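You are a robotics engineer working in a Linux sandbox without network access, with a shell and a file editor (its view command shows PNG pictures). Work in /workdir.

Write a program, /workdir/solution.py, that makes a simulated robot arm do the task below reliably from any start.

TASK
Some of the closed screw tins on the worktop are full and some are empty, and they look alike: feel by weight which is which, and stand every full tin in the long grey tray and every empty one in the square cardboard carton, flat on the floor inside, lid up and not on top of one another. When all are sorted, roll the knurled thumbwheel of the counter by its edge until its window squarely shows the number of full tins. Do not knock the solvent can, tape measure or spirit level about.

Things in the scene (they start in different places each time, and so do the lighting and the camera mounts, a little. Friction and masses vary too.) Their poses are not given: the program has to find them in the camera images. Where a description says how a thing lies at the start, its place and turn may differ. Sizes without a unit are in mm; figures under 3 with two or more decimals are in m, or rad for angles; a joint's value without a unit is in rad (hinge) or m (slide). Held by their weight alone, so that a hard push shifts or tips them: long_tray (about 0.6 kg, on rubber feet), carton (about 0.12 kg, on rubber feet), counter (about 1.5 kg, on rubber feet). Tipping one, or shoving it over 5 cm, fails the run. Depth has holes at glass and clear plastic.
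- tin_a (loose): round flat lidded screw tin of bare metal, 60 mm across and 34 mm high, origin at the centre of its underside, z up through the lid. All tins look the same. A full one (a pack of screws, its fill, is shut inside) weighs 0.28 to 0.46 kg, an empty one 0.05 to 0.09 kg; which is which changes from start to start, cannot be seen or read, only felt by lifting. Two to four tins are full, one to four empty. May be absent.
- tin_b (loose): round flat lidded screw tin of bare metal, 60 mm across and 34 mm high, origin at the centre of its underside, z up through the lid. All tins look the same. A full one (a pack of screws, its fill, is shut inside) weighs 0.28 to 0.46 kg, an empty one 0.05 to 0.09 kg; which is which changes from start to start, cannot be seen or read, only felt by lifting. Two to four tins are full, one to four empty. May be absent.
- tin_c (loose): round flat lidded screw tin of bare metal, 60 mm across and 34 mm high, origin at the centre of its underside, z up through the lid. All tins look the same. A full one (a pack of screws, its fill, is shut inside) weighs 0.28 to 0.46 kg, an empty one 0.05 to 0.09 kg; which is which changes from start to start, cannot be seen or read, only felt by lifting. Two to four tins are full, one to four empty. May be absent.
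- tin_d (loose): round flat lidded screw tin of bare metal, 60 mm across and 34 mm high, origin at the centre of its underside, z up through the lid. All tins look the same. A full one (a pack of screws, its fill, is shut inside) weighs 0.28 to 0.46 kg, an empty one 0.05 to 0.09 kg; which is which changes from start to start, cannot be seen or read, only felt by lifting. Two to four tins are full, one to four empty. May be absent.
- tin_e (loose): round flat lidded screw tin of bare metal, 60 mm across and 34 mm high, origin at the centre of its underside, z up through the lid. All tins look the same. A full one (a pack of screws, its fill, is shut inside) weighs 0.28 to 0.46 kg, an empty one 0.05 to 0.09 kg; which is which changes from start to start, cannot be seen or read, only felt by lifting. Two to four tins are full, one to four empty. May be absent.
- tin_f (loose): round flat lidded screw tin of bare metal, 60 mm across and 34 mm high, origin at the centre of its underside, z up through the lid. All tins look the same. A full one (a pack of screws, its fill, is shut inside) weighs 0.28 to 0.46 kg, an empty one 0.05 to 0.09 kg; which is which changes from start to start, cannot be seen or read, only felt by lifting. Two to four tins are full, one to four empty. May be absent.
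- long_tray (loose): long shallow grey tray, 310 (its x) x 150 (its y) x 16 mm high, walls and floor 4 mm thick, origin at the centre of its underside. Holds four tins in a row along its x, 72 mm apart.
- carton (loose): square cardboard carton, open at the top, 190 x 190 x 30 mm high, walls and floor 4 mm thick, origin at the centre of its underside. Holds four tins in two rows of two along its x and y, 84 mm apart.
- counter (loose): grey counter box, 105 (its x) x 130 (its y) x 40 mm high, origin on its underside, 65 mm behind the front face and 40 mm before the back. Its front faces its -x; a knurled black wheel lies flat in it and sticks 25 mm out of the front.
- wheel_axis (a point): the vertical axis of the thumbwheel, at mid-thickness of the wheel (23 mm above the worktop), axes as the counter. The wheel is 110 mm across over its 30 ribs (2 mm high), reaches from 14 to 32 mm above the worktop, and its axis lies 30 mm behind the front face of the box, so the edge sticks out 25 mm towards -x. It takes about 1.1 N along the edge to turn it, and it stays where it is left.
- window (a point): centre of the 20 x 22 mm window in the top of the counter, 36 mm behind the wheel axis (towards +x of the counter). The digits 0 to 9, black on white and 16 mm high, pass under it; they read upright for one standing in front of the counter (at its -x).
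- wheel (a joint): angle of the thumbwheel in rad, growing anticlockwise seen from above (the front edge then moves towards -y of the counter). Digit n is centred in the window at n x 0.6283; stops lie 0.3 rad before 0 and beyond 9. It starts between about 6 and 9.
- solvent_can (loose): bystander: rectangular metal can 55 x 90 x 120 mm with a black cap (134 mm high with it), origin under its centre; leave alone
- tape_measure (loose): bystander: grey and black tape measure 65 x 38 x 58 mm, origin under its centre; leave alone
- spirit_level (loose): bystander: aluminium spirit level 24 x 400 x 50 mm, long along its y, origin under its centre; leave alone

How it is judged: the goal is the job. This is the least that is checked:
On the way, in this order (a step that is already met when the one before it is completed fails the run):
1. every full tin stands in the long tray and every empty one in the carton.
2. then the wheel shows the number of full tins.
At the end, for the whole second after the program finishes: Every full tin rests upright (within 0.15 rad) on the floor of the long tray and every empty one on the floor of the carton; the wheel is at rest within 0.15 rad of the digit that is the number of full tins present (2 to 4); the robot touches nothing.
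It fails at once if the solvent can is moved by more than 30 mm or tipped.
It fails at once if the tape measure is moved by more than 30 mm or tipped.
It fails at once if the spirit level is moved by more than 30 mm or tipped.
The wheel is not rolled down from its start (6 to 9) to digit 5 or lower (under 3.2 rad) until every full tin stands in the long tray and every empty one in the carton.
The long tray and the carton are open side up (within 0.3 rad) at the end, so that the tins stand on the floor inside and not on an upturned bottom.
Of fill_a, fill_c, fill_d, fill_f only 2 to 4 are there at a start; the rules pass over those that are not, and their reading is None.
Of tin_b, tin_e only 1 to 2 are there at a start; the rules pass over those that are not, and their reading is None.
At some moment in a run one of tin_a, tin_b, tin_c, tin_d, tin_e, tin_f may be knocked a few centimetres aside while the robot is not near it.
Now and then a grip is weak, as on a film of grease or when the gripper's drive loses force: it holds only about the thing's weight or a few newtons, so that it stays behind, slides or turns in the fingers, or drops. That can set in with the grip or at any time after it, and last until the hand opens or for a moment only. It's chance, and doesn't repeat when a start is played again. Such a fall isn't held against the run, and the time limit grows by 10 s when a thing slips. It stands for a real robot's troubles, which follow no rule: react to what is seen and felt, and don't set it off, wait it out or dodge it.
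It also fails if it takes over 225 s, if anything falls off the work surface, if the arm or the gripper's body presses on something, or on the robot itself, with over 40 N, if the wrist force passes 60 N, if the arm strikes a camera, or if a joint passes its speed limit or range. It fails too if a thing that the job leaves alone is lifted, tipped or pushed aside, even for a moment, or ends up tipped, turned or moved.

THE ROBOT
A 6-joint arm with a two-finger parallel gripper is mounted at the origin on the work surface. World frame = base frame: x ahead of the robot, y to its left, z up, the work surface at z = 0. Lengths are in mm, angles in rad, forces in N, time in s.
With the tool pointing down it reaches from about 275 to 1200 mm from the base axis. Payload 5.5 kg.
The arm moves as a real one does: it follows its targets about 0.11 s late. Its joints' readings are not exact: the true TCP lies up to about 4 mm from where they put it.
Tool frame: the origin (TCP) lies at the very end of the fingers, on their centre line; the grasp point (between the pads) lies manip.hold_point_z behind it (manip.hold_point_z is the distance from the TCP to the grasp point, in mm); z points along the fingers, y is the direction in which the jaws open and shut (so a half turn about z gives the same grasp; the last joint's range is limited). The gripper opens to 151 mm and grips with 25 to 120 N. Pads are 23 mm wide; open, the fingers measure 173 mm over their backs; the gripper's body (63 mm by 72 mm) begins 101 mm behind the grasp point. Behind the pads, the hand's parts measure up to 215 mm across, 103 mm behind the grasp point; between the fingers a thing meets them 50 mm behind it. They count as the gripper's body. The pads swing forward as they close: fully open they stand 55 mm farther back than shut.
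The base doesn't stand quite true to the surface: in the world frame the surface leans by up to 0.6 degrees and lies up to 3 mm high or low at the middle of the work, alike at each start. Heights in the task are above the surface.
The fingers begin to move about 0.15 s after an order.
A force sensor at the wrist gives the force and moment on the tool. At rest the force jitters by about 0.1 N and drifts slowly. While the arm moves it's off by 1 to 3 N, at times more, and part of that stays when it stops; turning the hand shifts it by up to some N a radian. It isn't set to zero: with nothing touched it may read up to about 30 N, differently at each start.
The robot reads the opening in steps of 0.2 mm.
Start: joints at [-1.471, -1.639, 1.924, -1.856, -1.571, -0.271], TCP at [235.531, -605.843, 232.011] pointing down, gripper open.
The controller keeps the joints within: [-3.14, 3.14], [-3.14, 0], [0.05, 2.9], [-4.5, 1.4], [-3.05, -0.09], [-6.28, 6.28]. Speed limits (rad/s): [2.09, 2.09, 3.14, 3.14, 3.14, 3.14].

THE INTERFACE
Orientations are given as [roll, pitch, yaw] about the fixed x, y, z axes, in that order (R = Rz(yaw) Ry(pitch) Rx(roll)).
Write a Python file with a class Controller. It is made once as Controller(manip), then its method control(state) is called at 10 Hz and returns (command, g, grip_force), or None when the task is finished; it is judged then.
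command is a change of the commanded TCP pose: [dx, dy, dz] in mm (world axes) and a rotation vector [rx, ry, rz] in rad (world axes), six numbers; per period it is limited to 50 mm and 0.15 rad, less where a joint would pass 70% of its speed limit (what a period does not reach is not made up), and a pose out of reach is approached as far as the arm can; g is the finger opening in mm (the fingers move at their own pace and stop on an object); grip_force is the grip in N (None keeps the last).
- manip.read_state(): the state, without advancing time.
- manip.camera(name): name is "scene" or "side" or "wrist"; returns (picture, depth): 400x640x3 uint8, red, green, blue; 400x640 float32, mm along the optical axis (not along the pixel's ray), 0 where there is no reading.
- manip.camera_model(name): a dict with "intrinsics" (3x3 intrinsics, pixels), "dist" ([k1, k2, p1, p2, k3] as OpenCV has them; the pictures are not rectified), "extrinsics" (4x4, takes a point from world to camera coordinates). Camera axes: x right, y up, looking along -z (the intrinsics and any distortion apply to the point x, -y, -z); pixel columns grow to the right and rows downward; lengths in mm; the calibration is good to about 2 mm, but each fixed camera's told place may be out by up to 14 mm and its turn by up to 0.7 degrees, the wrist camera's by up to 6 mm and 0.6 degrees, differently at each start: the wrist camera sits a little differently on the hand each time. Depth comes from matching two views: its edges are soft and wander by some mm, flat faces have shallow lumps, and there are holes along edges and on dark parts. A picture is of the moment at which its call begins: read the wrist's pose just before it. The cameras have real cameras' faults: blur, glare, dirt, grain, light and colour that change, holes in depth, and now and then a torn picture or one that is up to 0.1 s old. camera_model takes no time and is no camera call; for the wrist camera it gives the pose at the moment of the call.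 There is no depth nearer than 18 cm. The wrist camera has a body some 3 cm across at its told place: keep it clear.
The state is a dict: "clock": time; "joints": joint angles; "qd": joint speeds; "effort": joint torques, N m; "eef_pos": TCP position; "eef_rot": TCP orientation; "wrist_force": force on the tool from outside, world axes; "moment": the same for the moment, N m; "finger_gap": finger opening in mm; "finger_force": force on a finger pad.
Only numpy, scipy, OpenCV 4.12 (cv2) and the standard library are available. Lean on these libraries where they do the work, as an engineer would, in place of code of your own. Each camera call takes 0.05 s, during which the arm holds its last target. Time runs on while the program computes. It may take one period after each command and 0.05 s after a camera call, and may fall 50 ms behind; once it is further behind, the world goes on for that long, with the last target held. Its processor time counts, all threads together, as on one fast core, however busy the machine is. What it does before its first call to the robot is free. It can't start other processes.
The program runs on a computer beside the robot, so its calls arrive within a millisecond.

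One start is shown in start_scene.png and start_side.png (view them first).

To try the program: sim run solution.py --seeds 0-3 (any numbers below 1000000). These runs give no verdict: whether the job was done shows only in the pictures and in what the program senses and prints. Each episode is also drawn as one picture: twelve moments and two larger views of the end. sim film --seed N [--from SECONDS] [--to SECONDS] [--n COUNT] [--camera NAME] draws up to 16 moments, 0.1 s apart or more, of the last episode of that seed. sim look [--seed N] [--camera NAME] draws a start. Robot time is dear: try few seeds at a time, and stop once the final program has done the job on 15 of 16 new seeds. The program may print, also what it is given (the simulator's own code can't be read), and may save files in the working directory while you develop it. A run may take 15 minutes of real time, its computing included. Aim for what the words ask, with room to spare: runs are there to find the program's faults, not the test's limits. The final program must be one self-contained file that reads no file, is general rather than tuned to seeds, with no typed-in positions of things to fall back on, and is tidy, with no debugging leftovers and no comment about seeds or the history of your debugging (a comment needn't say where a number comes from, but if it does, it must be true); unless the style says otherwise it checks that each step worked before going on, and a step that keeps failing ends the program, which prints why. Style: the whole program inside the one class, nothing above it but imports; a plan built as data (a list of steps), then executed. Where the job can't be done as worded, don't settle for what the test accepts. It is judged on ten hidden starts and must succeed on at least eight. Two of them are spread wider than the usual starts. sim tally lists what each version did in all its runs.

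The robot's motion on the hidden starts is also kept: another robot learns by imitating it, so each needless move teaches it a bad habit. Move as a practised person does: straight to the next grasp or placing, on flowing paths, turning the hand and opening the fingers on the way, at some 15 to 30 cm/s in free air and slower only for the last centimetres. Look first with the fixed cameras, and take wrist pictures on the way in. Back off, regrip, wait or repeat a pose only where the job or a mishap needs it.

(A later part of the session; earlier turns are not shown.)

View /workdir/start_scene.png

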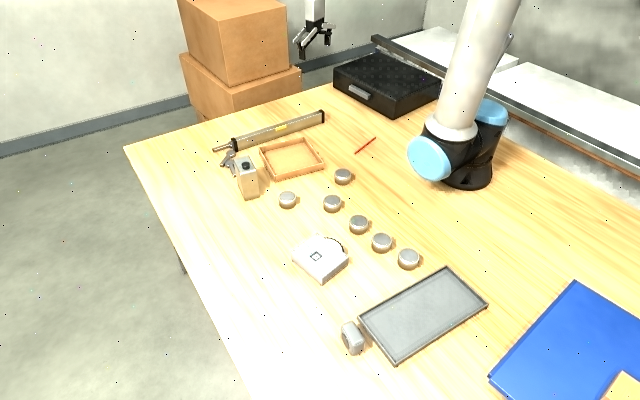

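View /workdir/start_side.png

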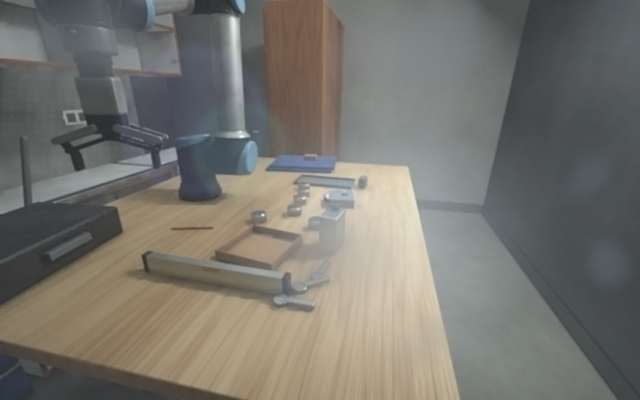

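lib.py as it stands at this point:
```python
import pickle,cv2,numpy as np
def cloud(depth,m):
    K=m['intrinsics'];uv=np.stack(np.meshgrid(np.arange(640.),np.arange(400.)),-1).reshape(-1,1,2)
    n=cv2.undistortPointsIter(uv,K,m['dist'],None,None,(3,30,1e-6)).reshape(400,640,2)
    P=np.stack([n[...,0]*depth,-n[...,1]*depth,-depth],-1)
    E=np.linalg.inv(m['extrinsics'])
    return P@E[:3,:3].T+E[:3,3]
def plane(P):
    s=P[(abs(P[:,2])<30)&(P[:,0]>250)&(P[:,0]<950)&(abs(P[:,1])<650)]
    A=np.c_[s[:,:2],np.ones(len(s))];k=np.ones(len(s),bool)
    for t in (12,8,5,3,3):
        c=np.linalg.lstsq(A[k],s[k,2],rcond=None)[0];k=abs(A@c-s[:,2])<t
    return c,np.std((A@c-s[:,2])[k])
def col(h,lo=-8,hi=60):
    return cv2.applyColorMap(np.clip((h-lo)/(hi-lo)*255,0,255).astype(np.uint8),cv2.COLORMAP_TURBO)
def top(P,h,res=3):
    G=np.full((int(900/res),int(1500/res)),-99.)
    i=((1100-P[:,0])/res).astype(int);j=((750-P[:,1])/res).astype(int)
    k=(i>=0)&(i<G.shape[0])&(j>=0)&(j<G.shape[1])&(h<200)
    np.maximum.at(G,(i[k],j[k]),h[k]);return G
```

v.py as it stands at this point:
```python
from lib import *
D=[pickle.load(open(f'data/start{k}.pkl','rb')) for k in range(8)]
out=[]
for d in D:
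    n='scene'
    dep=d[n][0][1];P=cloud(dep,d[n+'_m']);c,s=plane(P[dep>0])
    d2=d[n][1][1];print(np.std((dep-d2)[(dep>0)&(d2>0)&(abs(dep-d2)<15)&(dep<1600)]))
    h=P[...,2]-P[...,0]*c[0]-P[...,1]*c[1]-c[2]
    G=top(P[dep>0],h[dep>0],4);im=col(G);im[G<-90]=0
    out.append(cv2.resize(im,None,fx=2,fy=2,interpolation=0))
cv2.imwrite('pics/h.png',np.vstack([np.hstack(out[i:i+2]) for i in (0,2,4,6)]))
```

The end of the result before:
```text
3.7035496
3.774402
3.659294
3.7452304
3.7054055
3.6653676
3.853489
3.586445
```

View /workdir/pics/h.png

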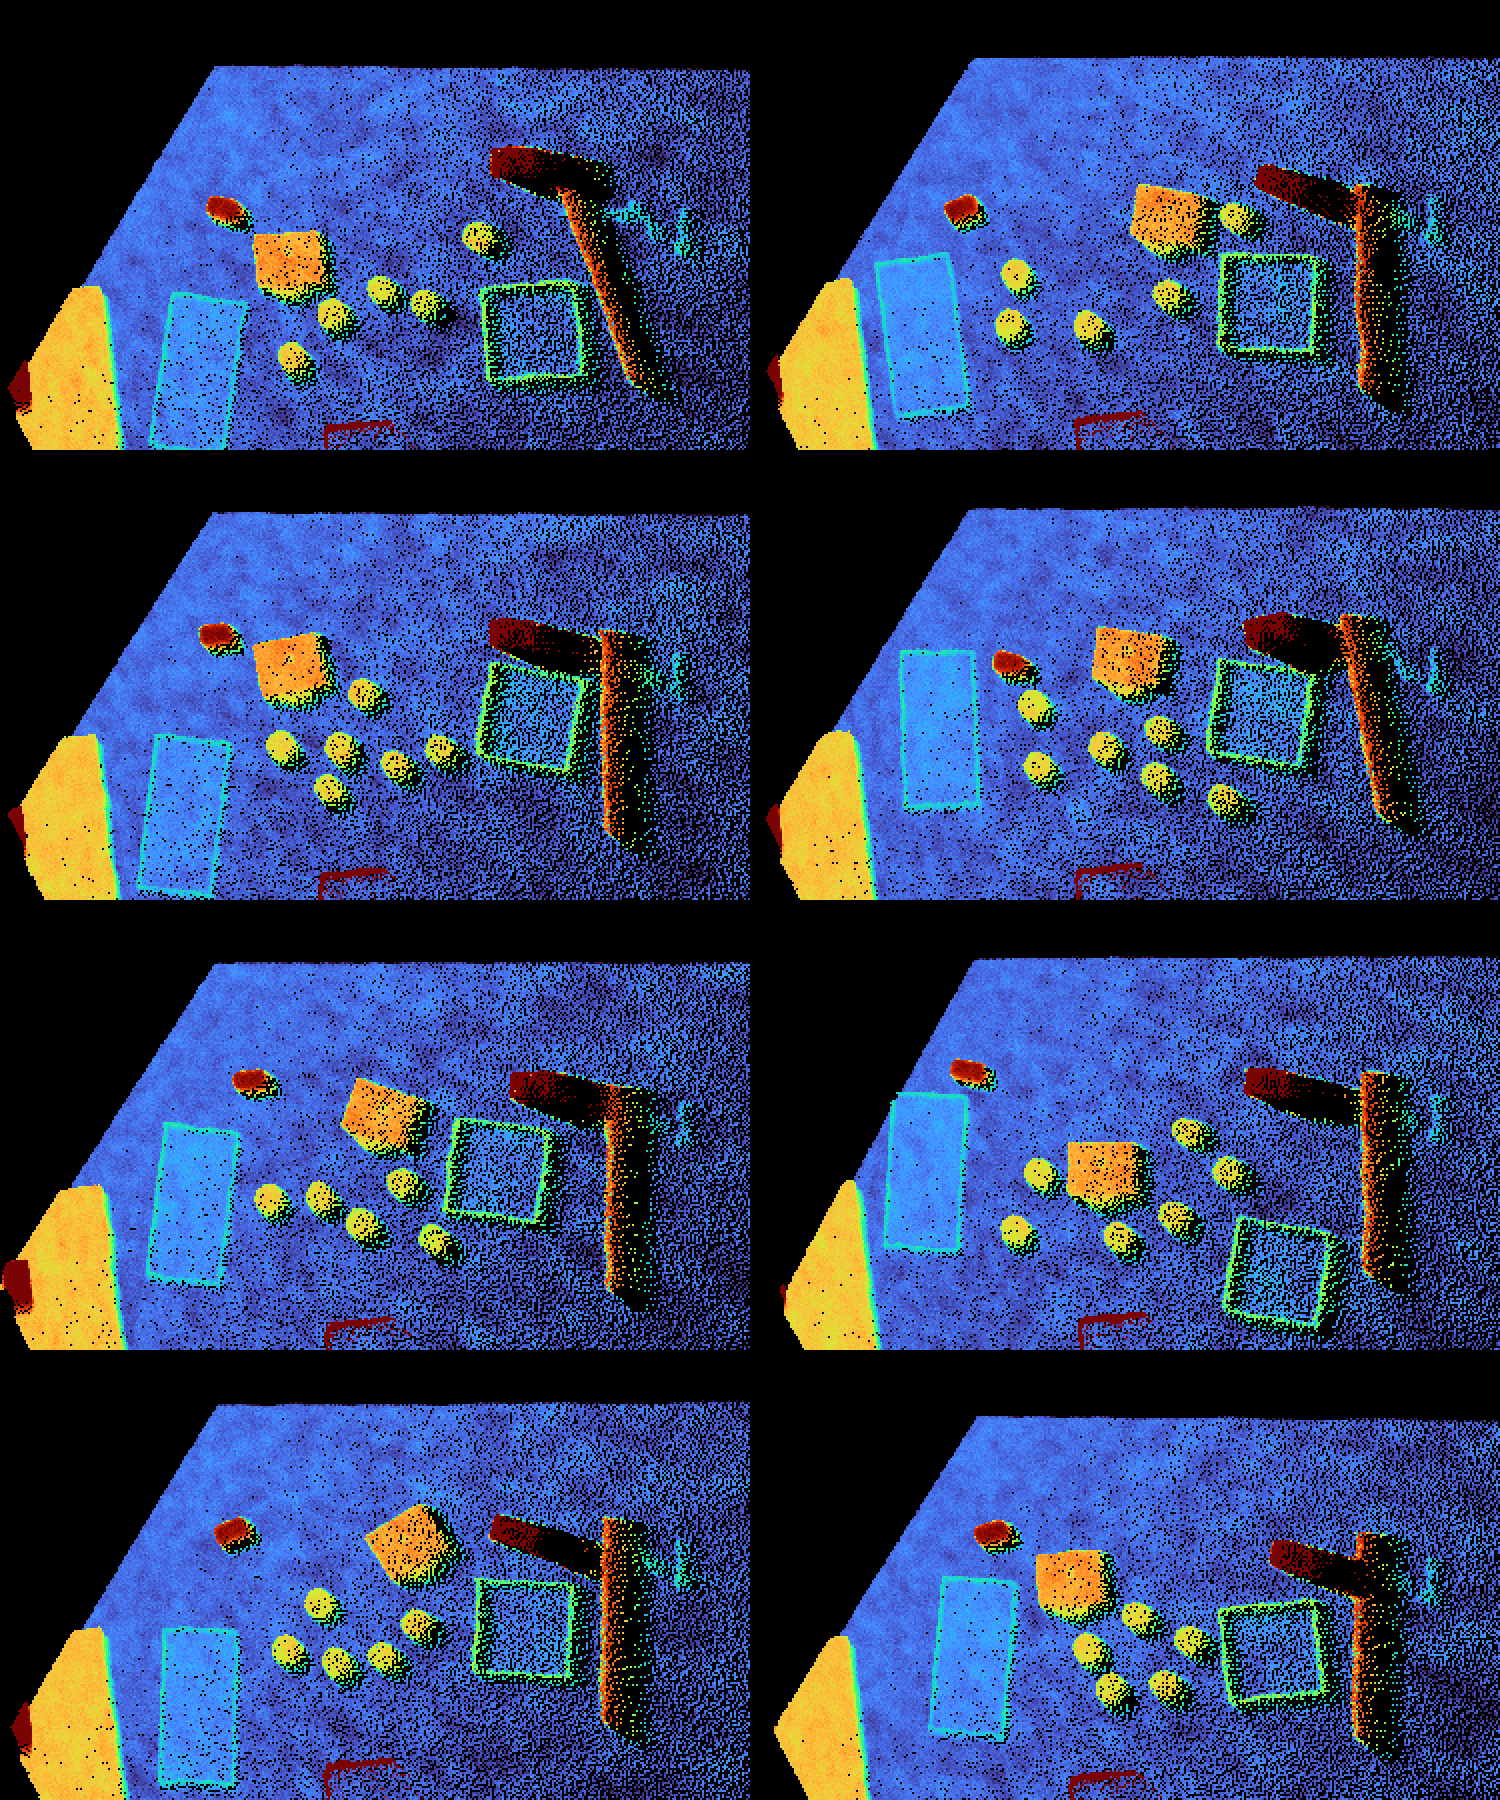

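```bash
cd /workdir; cat > base.txt <<'E'
import numpy as np, pickle, cv2
from scipy.spatial.transform import Rotation as Rot
class Base:
    def __init__(s, manip):
        s.m=manip; s.st=manip.read_state(); s.p=s.st['eef_pos'].copy(); s.yaw=s.st['eef_rot'][2]
        s.g=150; s.f=40; s.log=[]; s.fr=[]; s.tag=''; s.gen=s.run()
    def control(s,st):
        s.st=st; s.log.append(dict(st,cmd=s.p.copy(),cyaw=s.yaw,tag=s.tag,g=s.g))
        try: p,y=next(s.gen)
        except StopIteration:
            pickle.dump((s.log,s.fr),open(s.out,'wb')); return None
        c=np.r_[p-s.p,0,0,y-s.yaw]; s.p=np.array(p,float); s.yaw=y
        return c,s.g,s.f
    def snap(s,tag,n='wrist'):
        st=s.m.read_state(); m=s.m.camera_model(n); im,d=s.m.camera(n); s.fr.append(dict(tag=tag,st=st,m=m,im=im,d=d,n=n))
    def move(s,p,y=None,v=250,snap=0):
        p0=s.p.copy();y0=s.yaw;y=y0 if y is None else y;p=np.array(p,float)
        n=int(max(np.linalg.norm(p-p0)/v*1.5,abs(y-y0)/1.2*1.5,.3)*10+.99)
        for i in range(1,n+1):
            t=i/n;t=t*t*(3-2*t)
            if snap and i%snap==0: s.snap('mv')
            yield p0+(p-p0)*t,y0+(y-y0)*t
    def wait(s,n):
        for i in range(n): yield s.p,s.yaw
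E
cat base.txt > e1.py; cat >> e1.py <<'E'
class Controller(Base):
    out='data/e1.pkl'
    def run(s):
        s.snap('start');s.snap('start','scene')
        s.g=90
        yield from s.move([438,-312,200],0); yield from s.wait(4); s.snap('carton')
        yield from s.move([494,-100,130],0,snap=4); yield from s.wait(4); s.snap('tin130')
        yield from s.move([494,-100,70],0); yield from s.wait(4); s.snap('tin70')
        s.g=60; yield from s.wait(10); s.snap('g60')
        s.g=0; yield from s.wait(15); s.snap('g0')
        yield from s.move([520,174,130],0); yield from s.wait(4); s.snap('c130')
        yield from s.move([510,174,60],0); yield from s.wait(4); s.snap('c60')
        yield from s.move([510,174,130],0)
        s.g=90
        yield from s.move([356,354,130],0); yield from s.wait(10); s.snap('tray');s.snap('tray','scene')
        yield from s.move([356,354,130],1.5); yield from s.wait(4); s.snap('tray')
E
sim run e1.py --seeds 0
cat > v.py <<'E'
from lib import *
log,fr=pickle.load(open('data/e1.pkl','rb'))
out=[]
for f in fr:
    if f['n']!='wrist' or f['tag'] in('mv','start'): continue
    dep=f['d'];P=cloud(dep,f['m']);c,s=plane(P[dep>0]);print(f['tag'],c,s,f['st']['eef_pos'],f['st']['finger_gap'], c@[*f['st']['eef_pos'][:2],1])
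    h=P[...,2]-P[...,0]*c[0]-P[...,1]*c[1]-c[2]
    im=col(h,-8,100);im[dep==0]=0
    out.append(np.hstack([f['im'][...,::-1],im]))
cv2.imwrite('pics/h.png',np.vstack(out[:5]));cv2.imwrite('pics/h2.png',np.vstack(out[5:]))
E
python3 v.py
```

View /workdir/pics/h.png

View /workdir/pics/h2.png

```text
seed 0: ran (18.05 s)
  peaks (forces smoothed over 0.04 s; joint_speed as a share of its limit): {'wrist_N': 2.73, 'joint_speed': 0.37}
seed 0 drawn, picture: /workdir/pics/film_9_0.png
1 run
carton [-1.40010495e-02  7.40719105e-03  1.04024385e+01] 0.9975818350054714 [ 438.02420348 -312.00682424  199.98646137] 90.10300000000001 1.9585457717350891
tin130 [-1.65220444e-02  6.43602298e-03  1.01121573e+01] 1.0199777792143454 [ 494.01931355 -100.03046197  130.03448453] 90.10300000000001 1.3061498456578917
tin70 [-1.66425705e-02  4.74570438e-03  1.00077963e+01] 1.0302089455073524 [ 493.98648038 -100.02342853   70.00669223] 90.10300000000001 1.311909808288931
g60 [-1.74142517e-02  4.41690872e-03  1.04538811e+01] 1.1233642030980786 [ 494.01026185 -100.03140122   70.01147252] 59.989 1.4092324164177246
g0 [-1.71436308e-02  4.35862092e-03  1.02729141e+01] 1.1016183678956728 [ 493.99919251 -100.00007771   70.01447476] 0.0 1.3681118828790204
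c130 [-1.33341554e-02  5.47895652e-03  6.29661022e+00] 0.8685593633982631 [520.04433846 173.97536606 130.02797093] 0.0 0.3154616891319808
c60 [-1.45591875e-02  6.04917916e-03  6.85871888e+00] 0.8611549562243687 [509.97149998 173.97200559  59.98654627] 0.0 0.48633603635725375
tray [-0.01582401  0.00987917  5.24980312] 1.7072857227183165 [356.03300943 353.99739241 130.04725867] 90.10300000000001 3.113130777704622
tray [-2.67105235e-02 -1.18929709e-02  1.74593432e+01] 1.5380914134409522 [355.99386828 353.97203914 130.00772969] 90.10300000000001 3.7407814882649397
```

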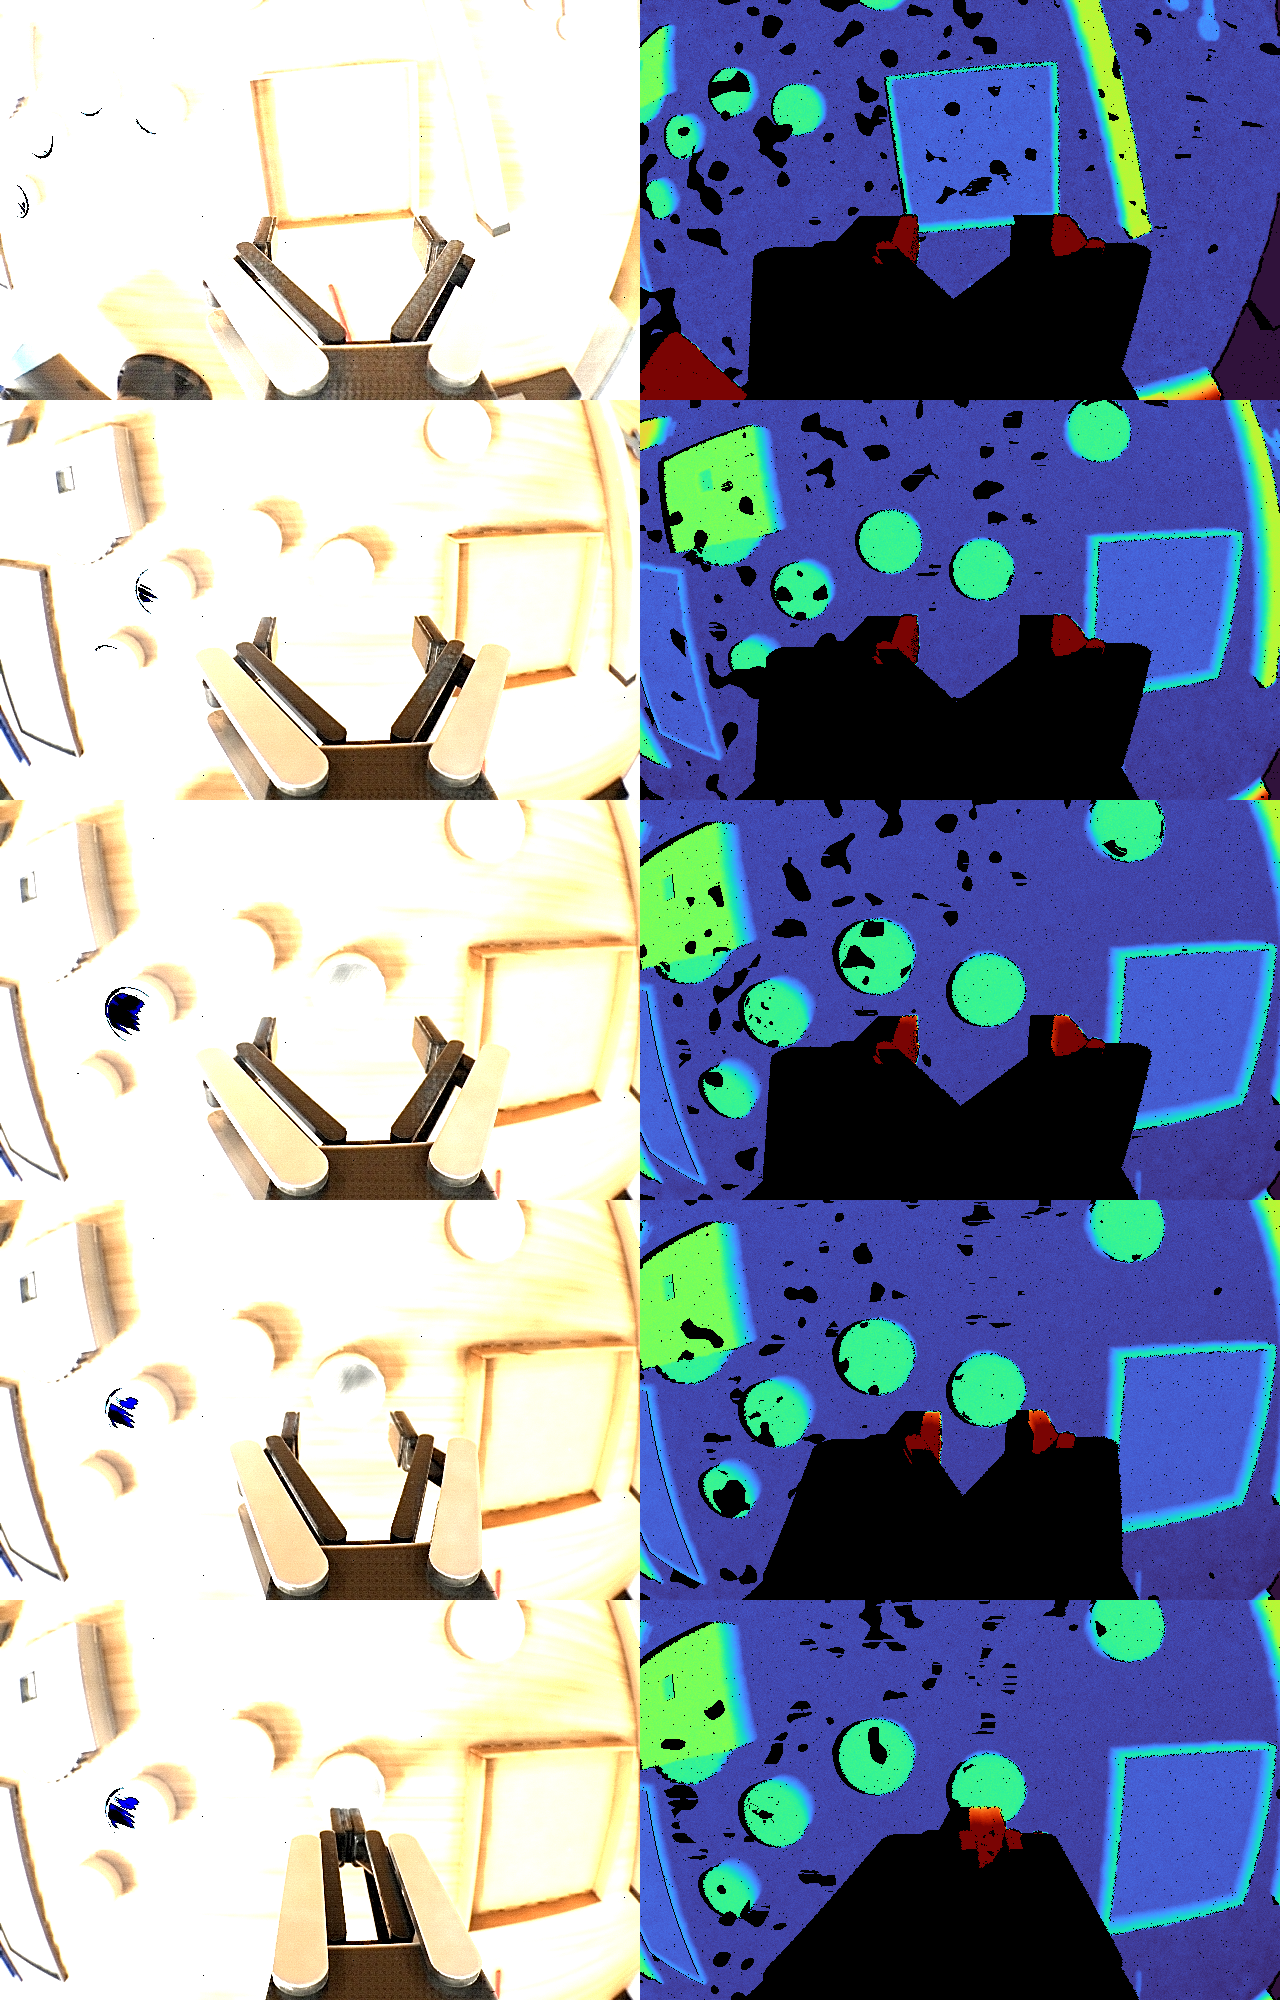

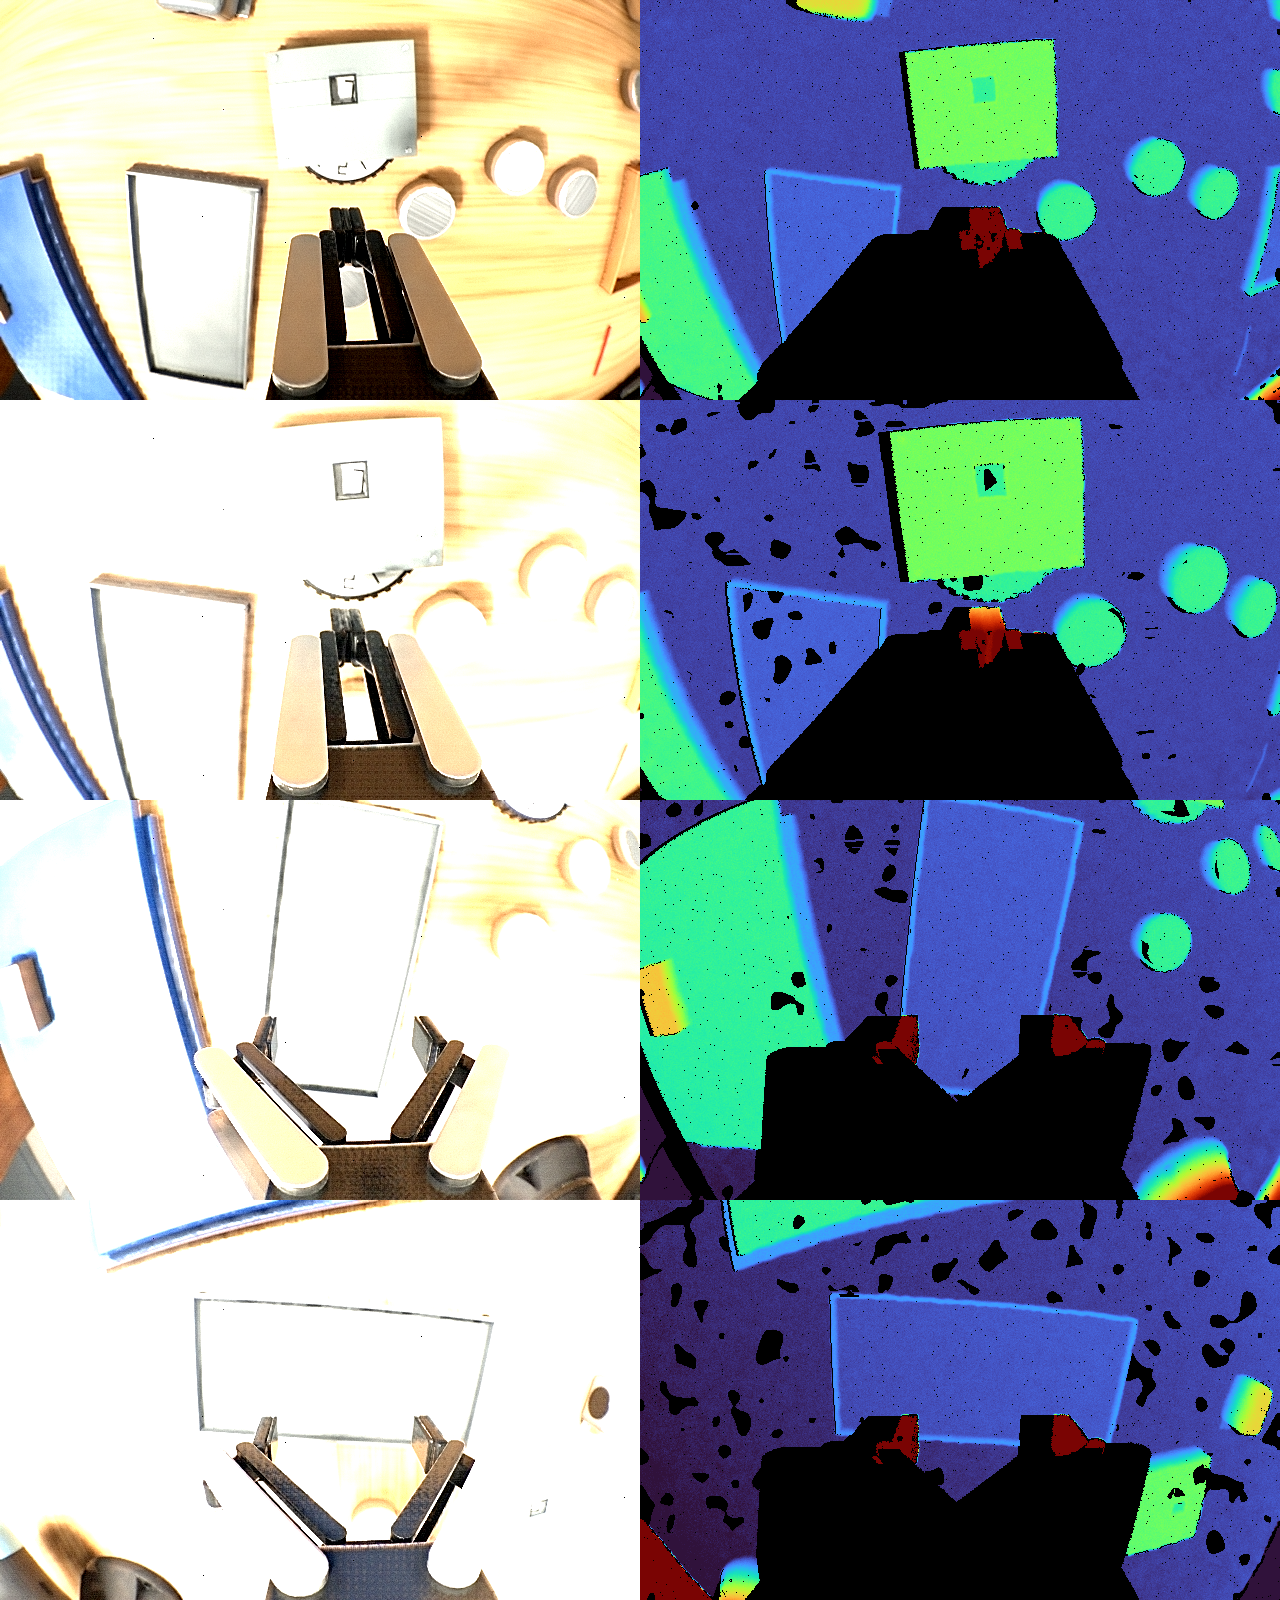

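```bash
cd /workdir; cat >> lib.py <<'E'
from scipy.spatial.transform import Rotation as Rot
def proj(P,m):
    E=m['extrinsics'];Q=P.reshape(-1,3)@E[:3,:3].T+E[:3,3];Q=Q*[1,-1,-1]
    return cv2.projectPoints(Q,np.zeros(3),np.zeros(3),m['intrinsics'],m['dist'])[0].reshape(*P.shape[:-1],2).astype(np.float32)
def tool(P,st):
    R=Rot.from_euler('xyz',st['eef_rot']).as_matrix();return (P-st['eef_pos'])@R
def plot(series,W=1500,H=200,name='pics/p.png',x=None):
    ims=[]
    for lab,ys in series:
        ys=np.array(ys,float).reshape(len(ys),-1);im=np.full((H,W,3),255,np.uint8);lo,hi=np.nanmin(ys),np.nanmax(ys)+1e-6
        xs=np.arange(len(ys)) if x is None else np.array(x)
        X=60+(xs-xs[0])/(xs[-1]-xs[0])*(W-70)
        for t in np.linspace(lo,hi,5):
            y=int(H-10-(t-lo)/(hi-lo)*(H-20));cv2.line(im,(60,y),(W,y),(220,220,220));cv2.putText(im,'%.2f'%t,(0,y+4),0,.4,(0,0,0))
        for t in np.linspace(xs[0],xs[-1],16):
            xx=int(60+(t-xs[0])/(xs[-1]-xs[0])*(W-70));cv2.line(im,(xx,0),(xx,H),(230,230,230));cv2.putText(im,'%.1f'%t,(xx,H-1),0,.35,(0,0,0))
        for k in range(ys.shape[1]):
            cv2.polylines(im,[np.c_[X,H-10-(ys[:,k]-lo)/(hi-lo)*(H-20)].astype(np.int32)],False,[(0,0,255),(0,160,0),(255,0,0),(0,0,0),(200,0,200),(0,180,180)][k],1,cv2.LINE_AA)
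        cv2.putText(im,lab,(70,15),0,.5,(0,0,0));ims.append(im)
    cv2.imwrite(name,np.vstack(ims))
E
cat > v.py <<'E'
from lib import *
np.set_printoptions(precision=1,suppress=True,linewidth=200)
log,fr=pickle.load(open('data/e1.pkl','rb'))
A=lambda k:np.array([l[k] for l in log])
plot([('pos',A('eef_pos')),('F',A('wrist_force')-A('wrist_force')[0]),('M',A('moment')),('gap',A('finger_gap')),('err',A('cmd')-A('eef_pos')),('eff',A('effort'))],x=A('clock'))
out=[];o2=[]
for f in fr:
    if f['tag'] in('c130','c60'):
        out.append(cv2.resize(f['im'][30:230,260:430,::-1],None,fx=4,fy=4,interpolation=cv2.INTER_CUBIC))
    if f['n']=='wrist' and f['tag'] in('start','tin130','g60','g0','c130'):
        T=tool(cloud(f['d'],f['m']),f['st'])[f['d']>0];T=T[(T[:,2]<15)&(abs(T[:,1])<120)]
        im=np.zeros((400,1600,3),np.uint8)
        for p in T:
            cv2.circle(im,(int(500+p[1]*4),int(350+p[2]*4)),1,tuple(int(a) for a in col(np.array([[p[0]]]),-20,30)[0,0]))
            cv2.circle(im,(int(1300+p[0]*4),int(350+p[2]*4)),1,(255,255,255) if p[1]>0 else (0,255,0))
        g=f['st']['finger_gap']
        for y in(-g/2,g/2):cv2.line(im,(int(500+y*4),0),(int(500+y*4),400),(255,255,255))
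        for y in(-11.5,11.5):cv2.line(im,(int(1300+y*4),0),(int(1300+y*4),400),(255,255,255))
        cv2.line(im,(0,350),(1600,350),(255,255,255));o2.append(im)
        print(tool(np.linalg.inv(f['m']['extrinsics'])[:3,3],f['st']))
cv2.imwrite('pics/h.png',np.hstack(out));cv2.imwrite('pics/h2.png',np.vstack(o2))
E
python3 v.py
```

View /workdir/pics/h.png

View /workdir/pics/h2.png

View /workdir/pics/p.png

```text
[ 101.   -14.8 -222.9]
[ 101.   -14.8 -222.9]
[ 101.   -14.8 -222.9]
[ 101.   -14.8 -222.9]
[ 100.9  -14.8 -222.9]
```

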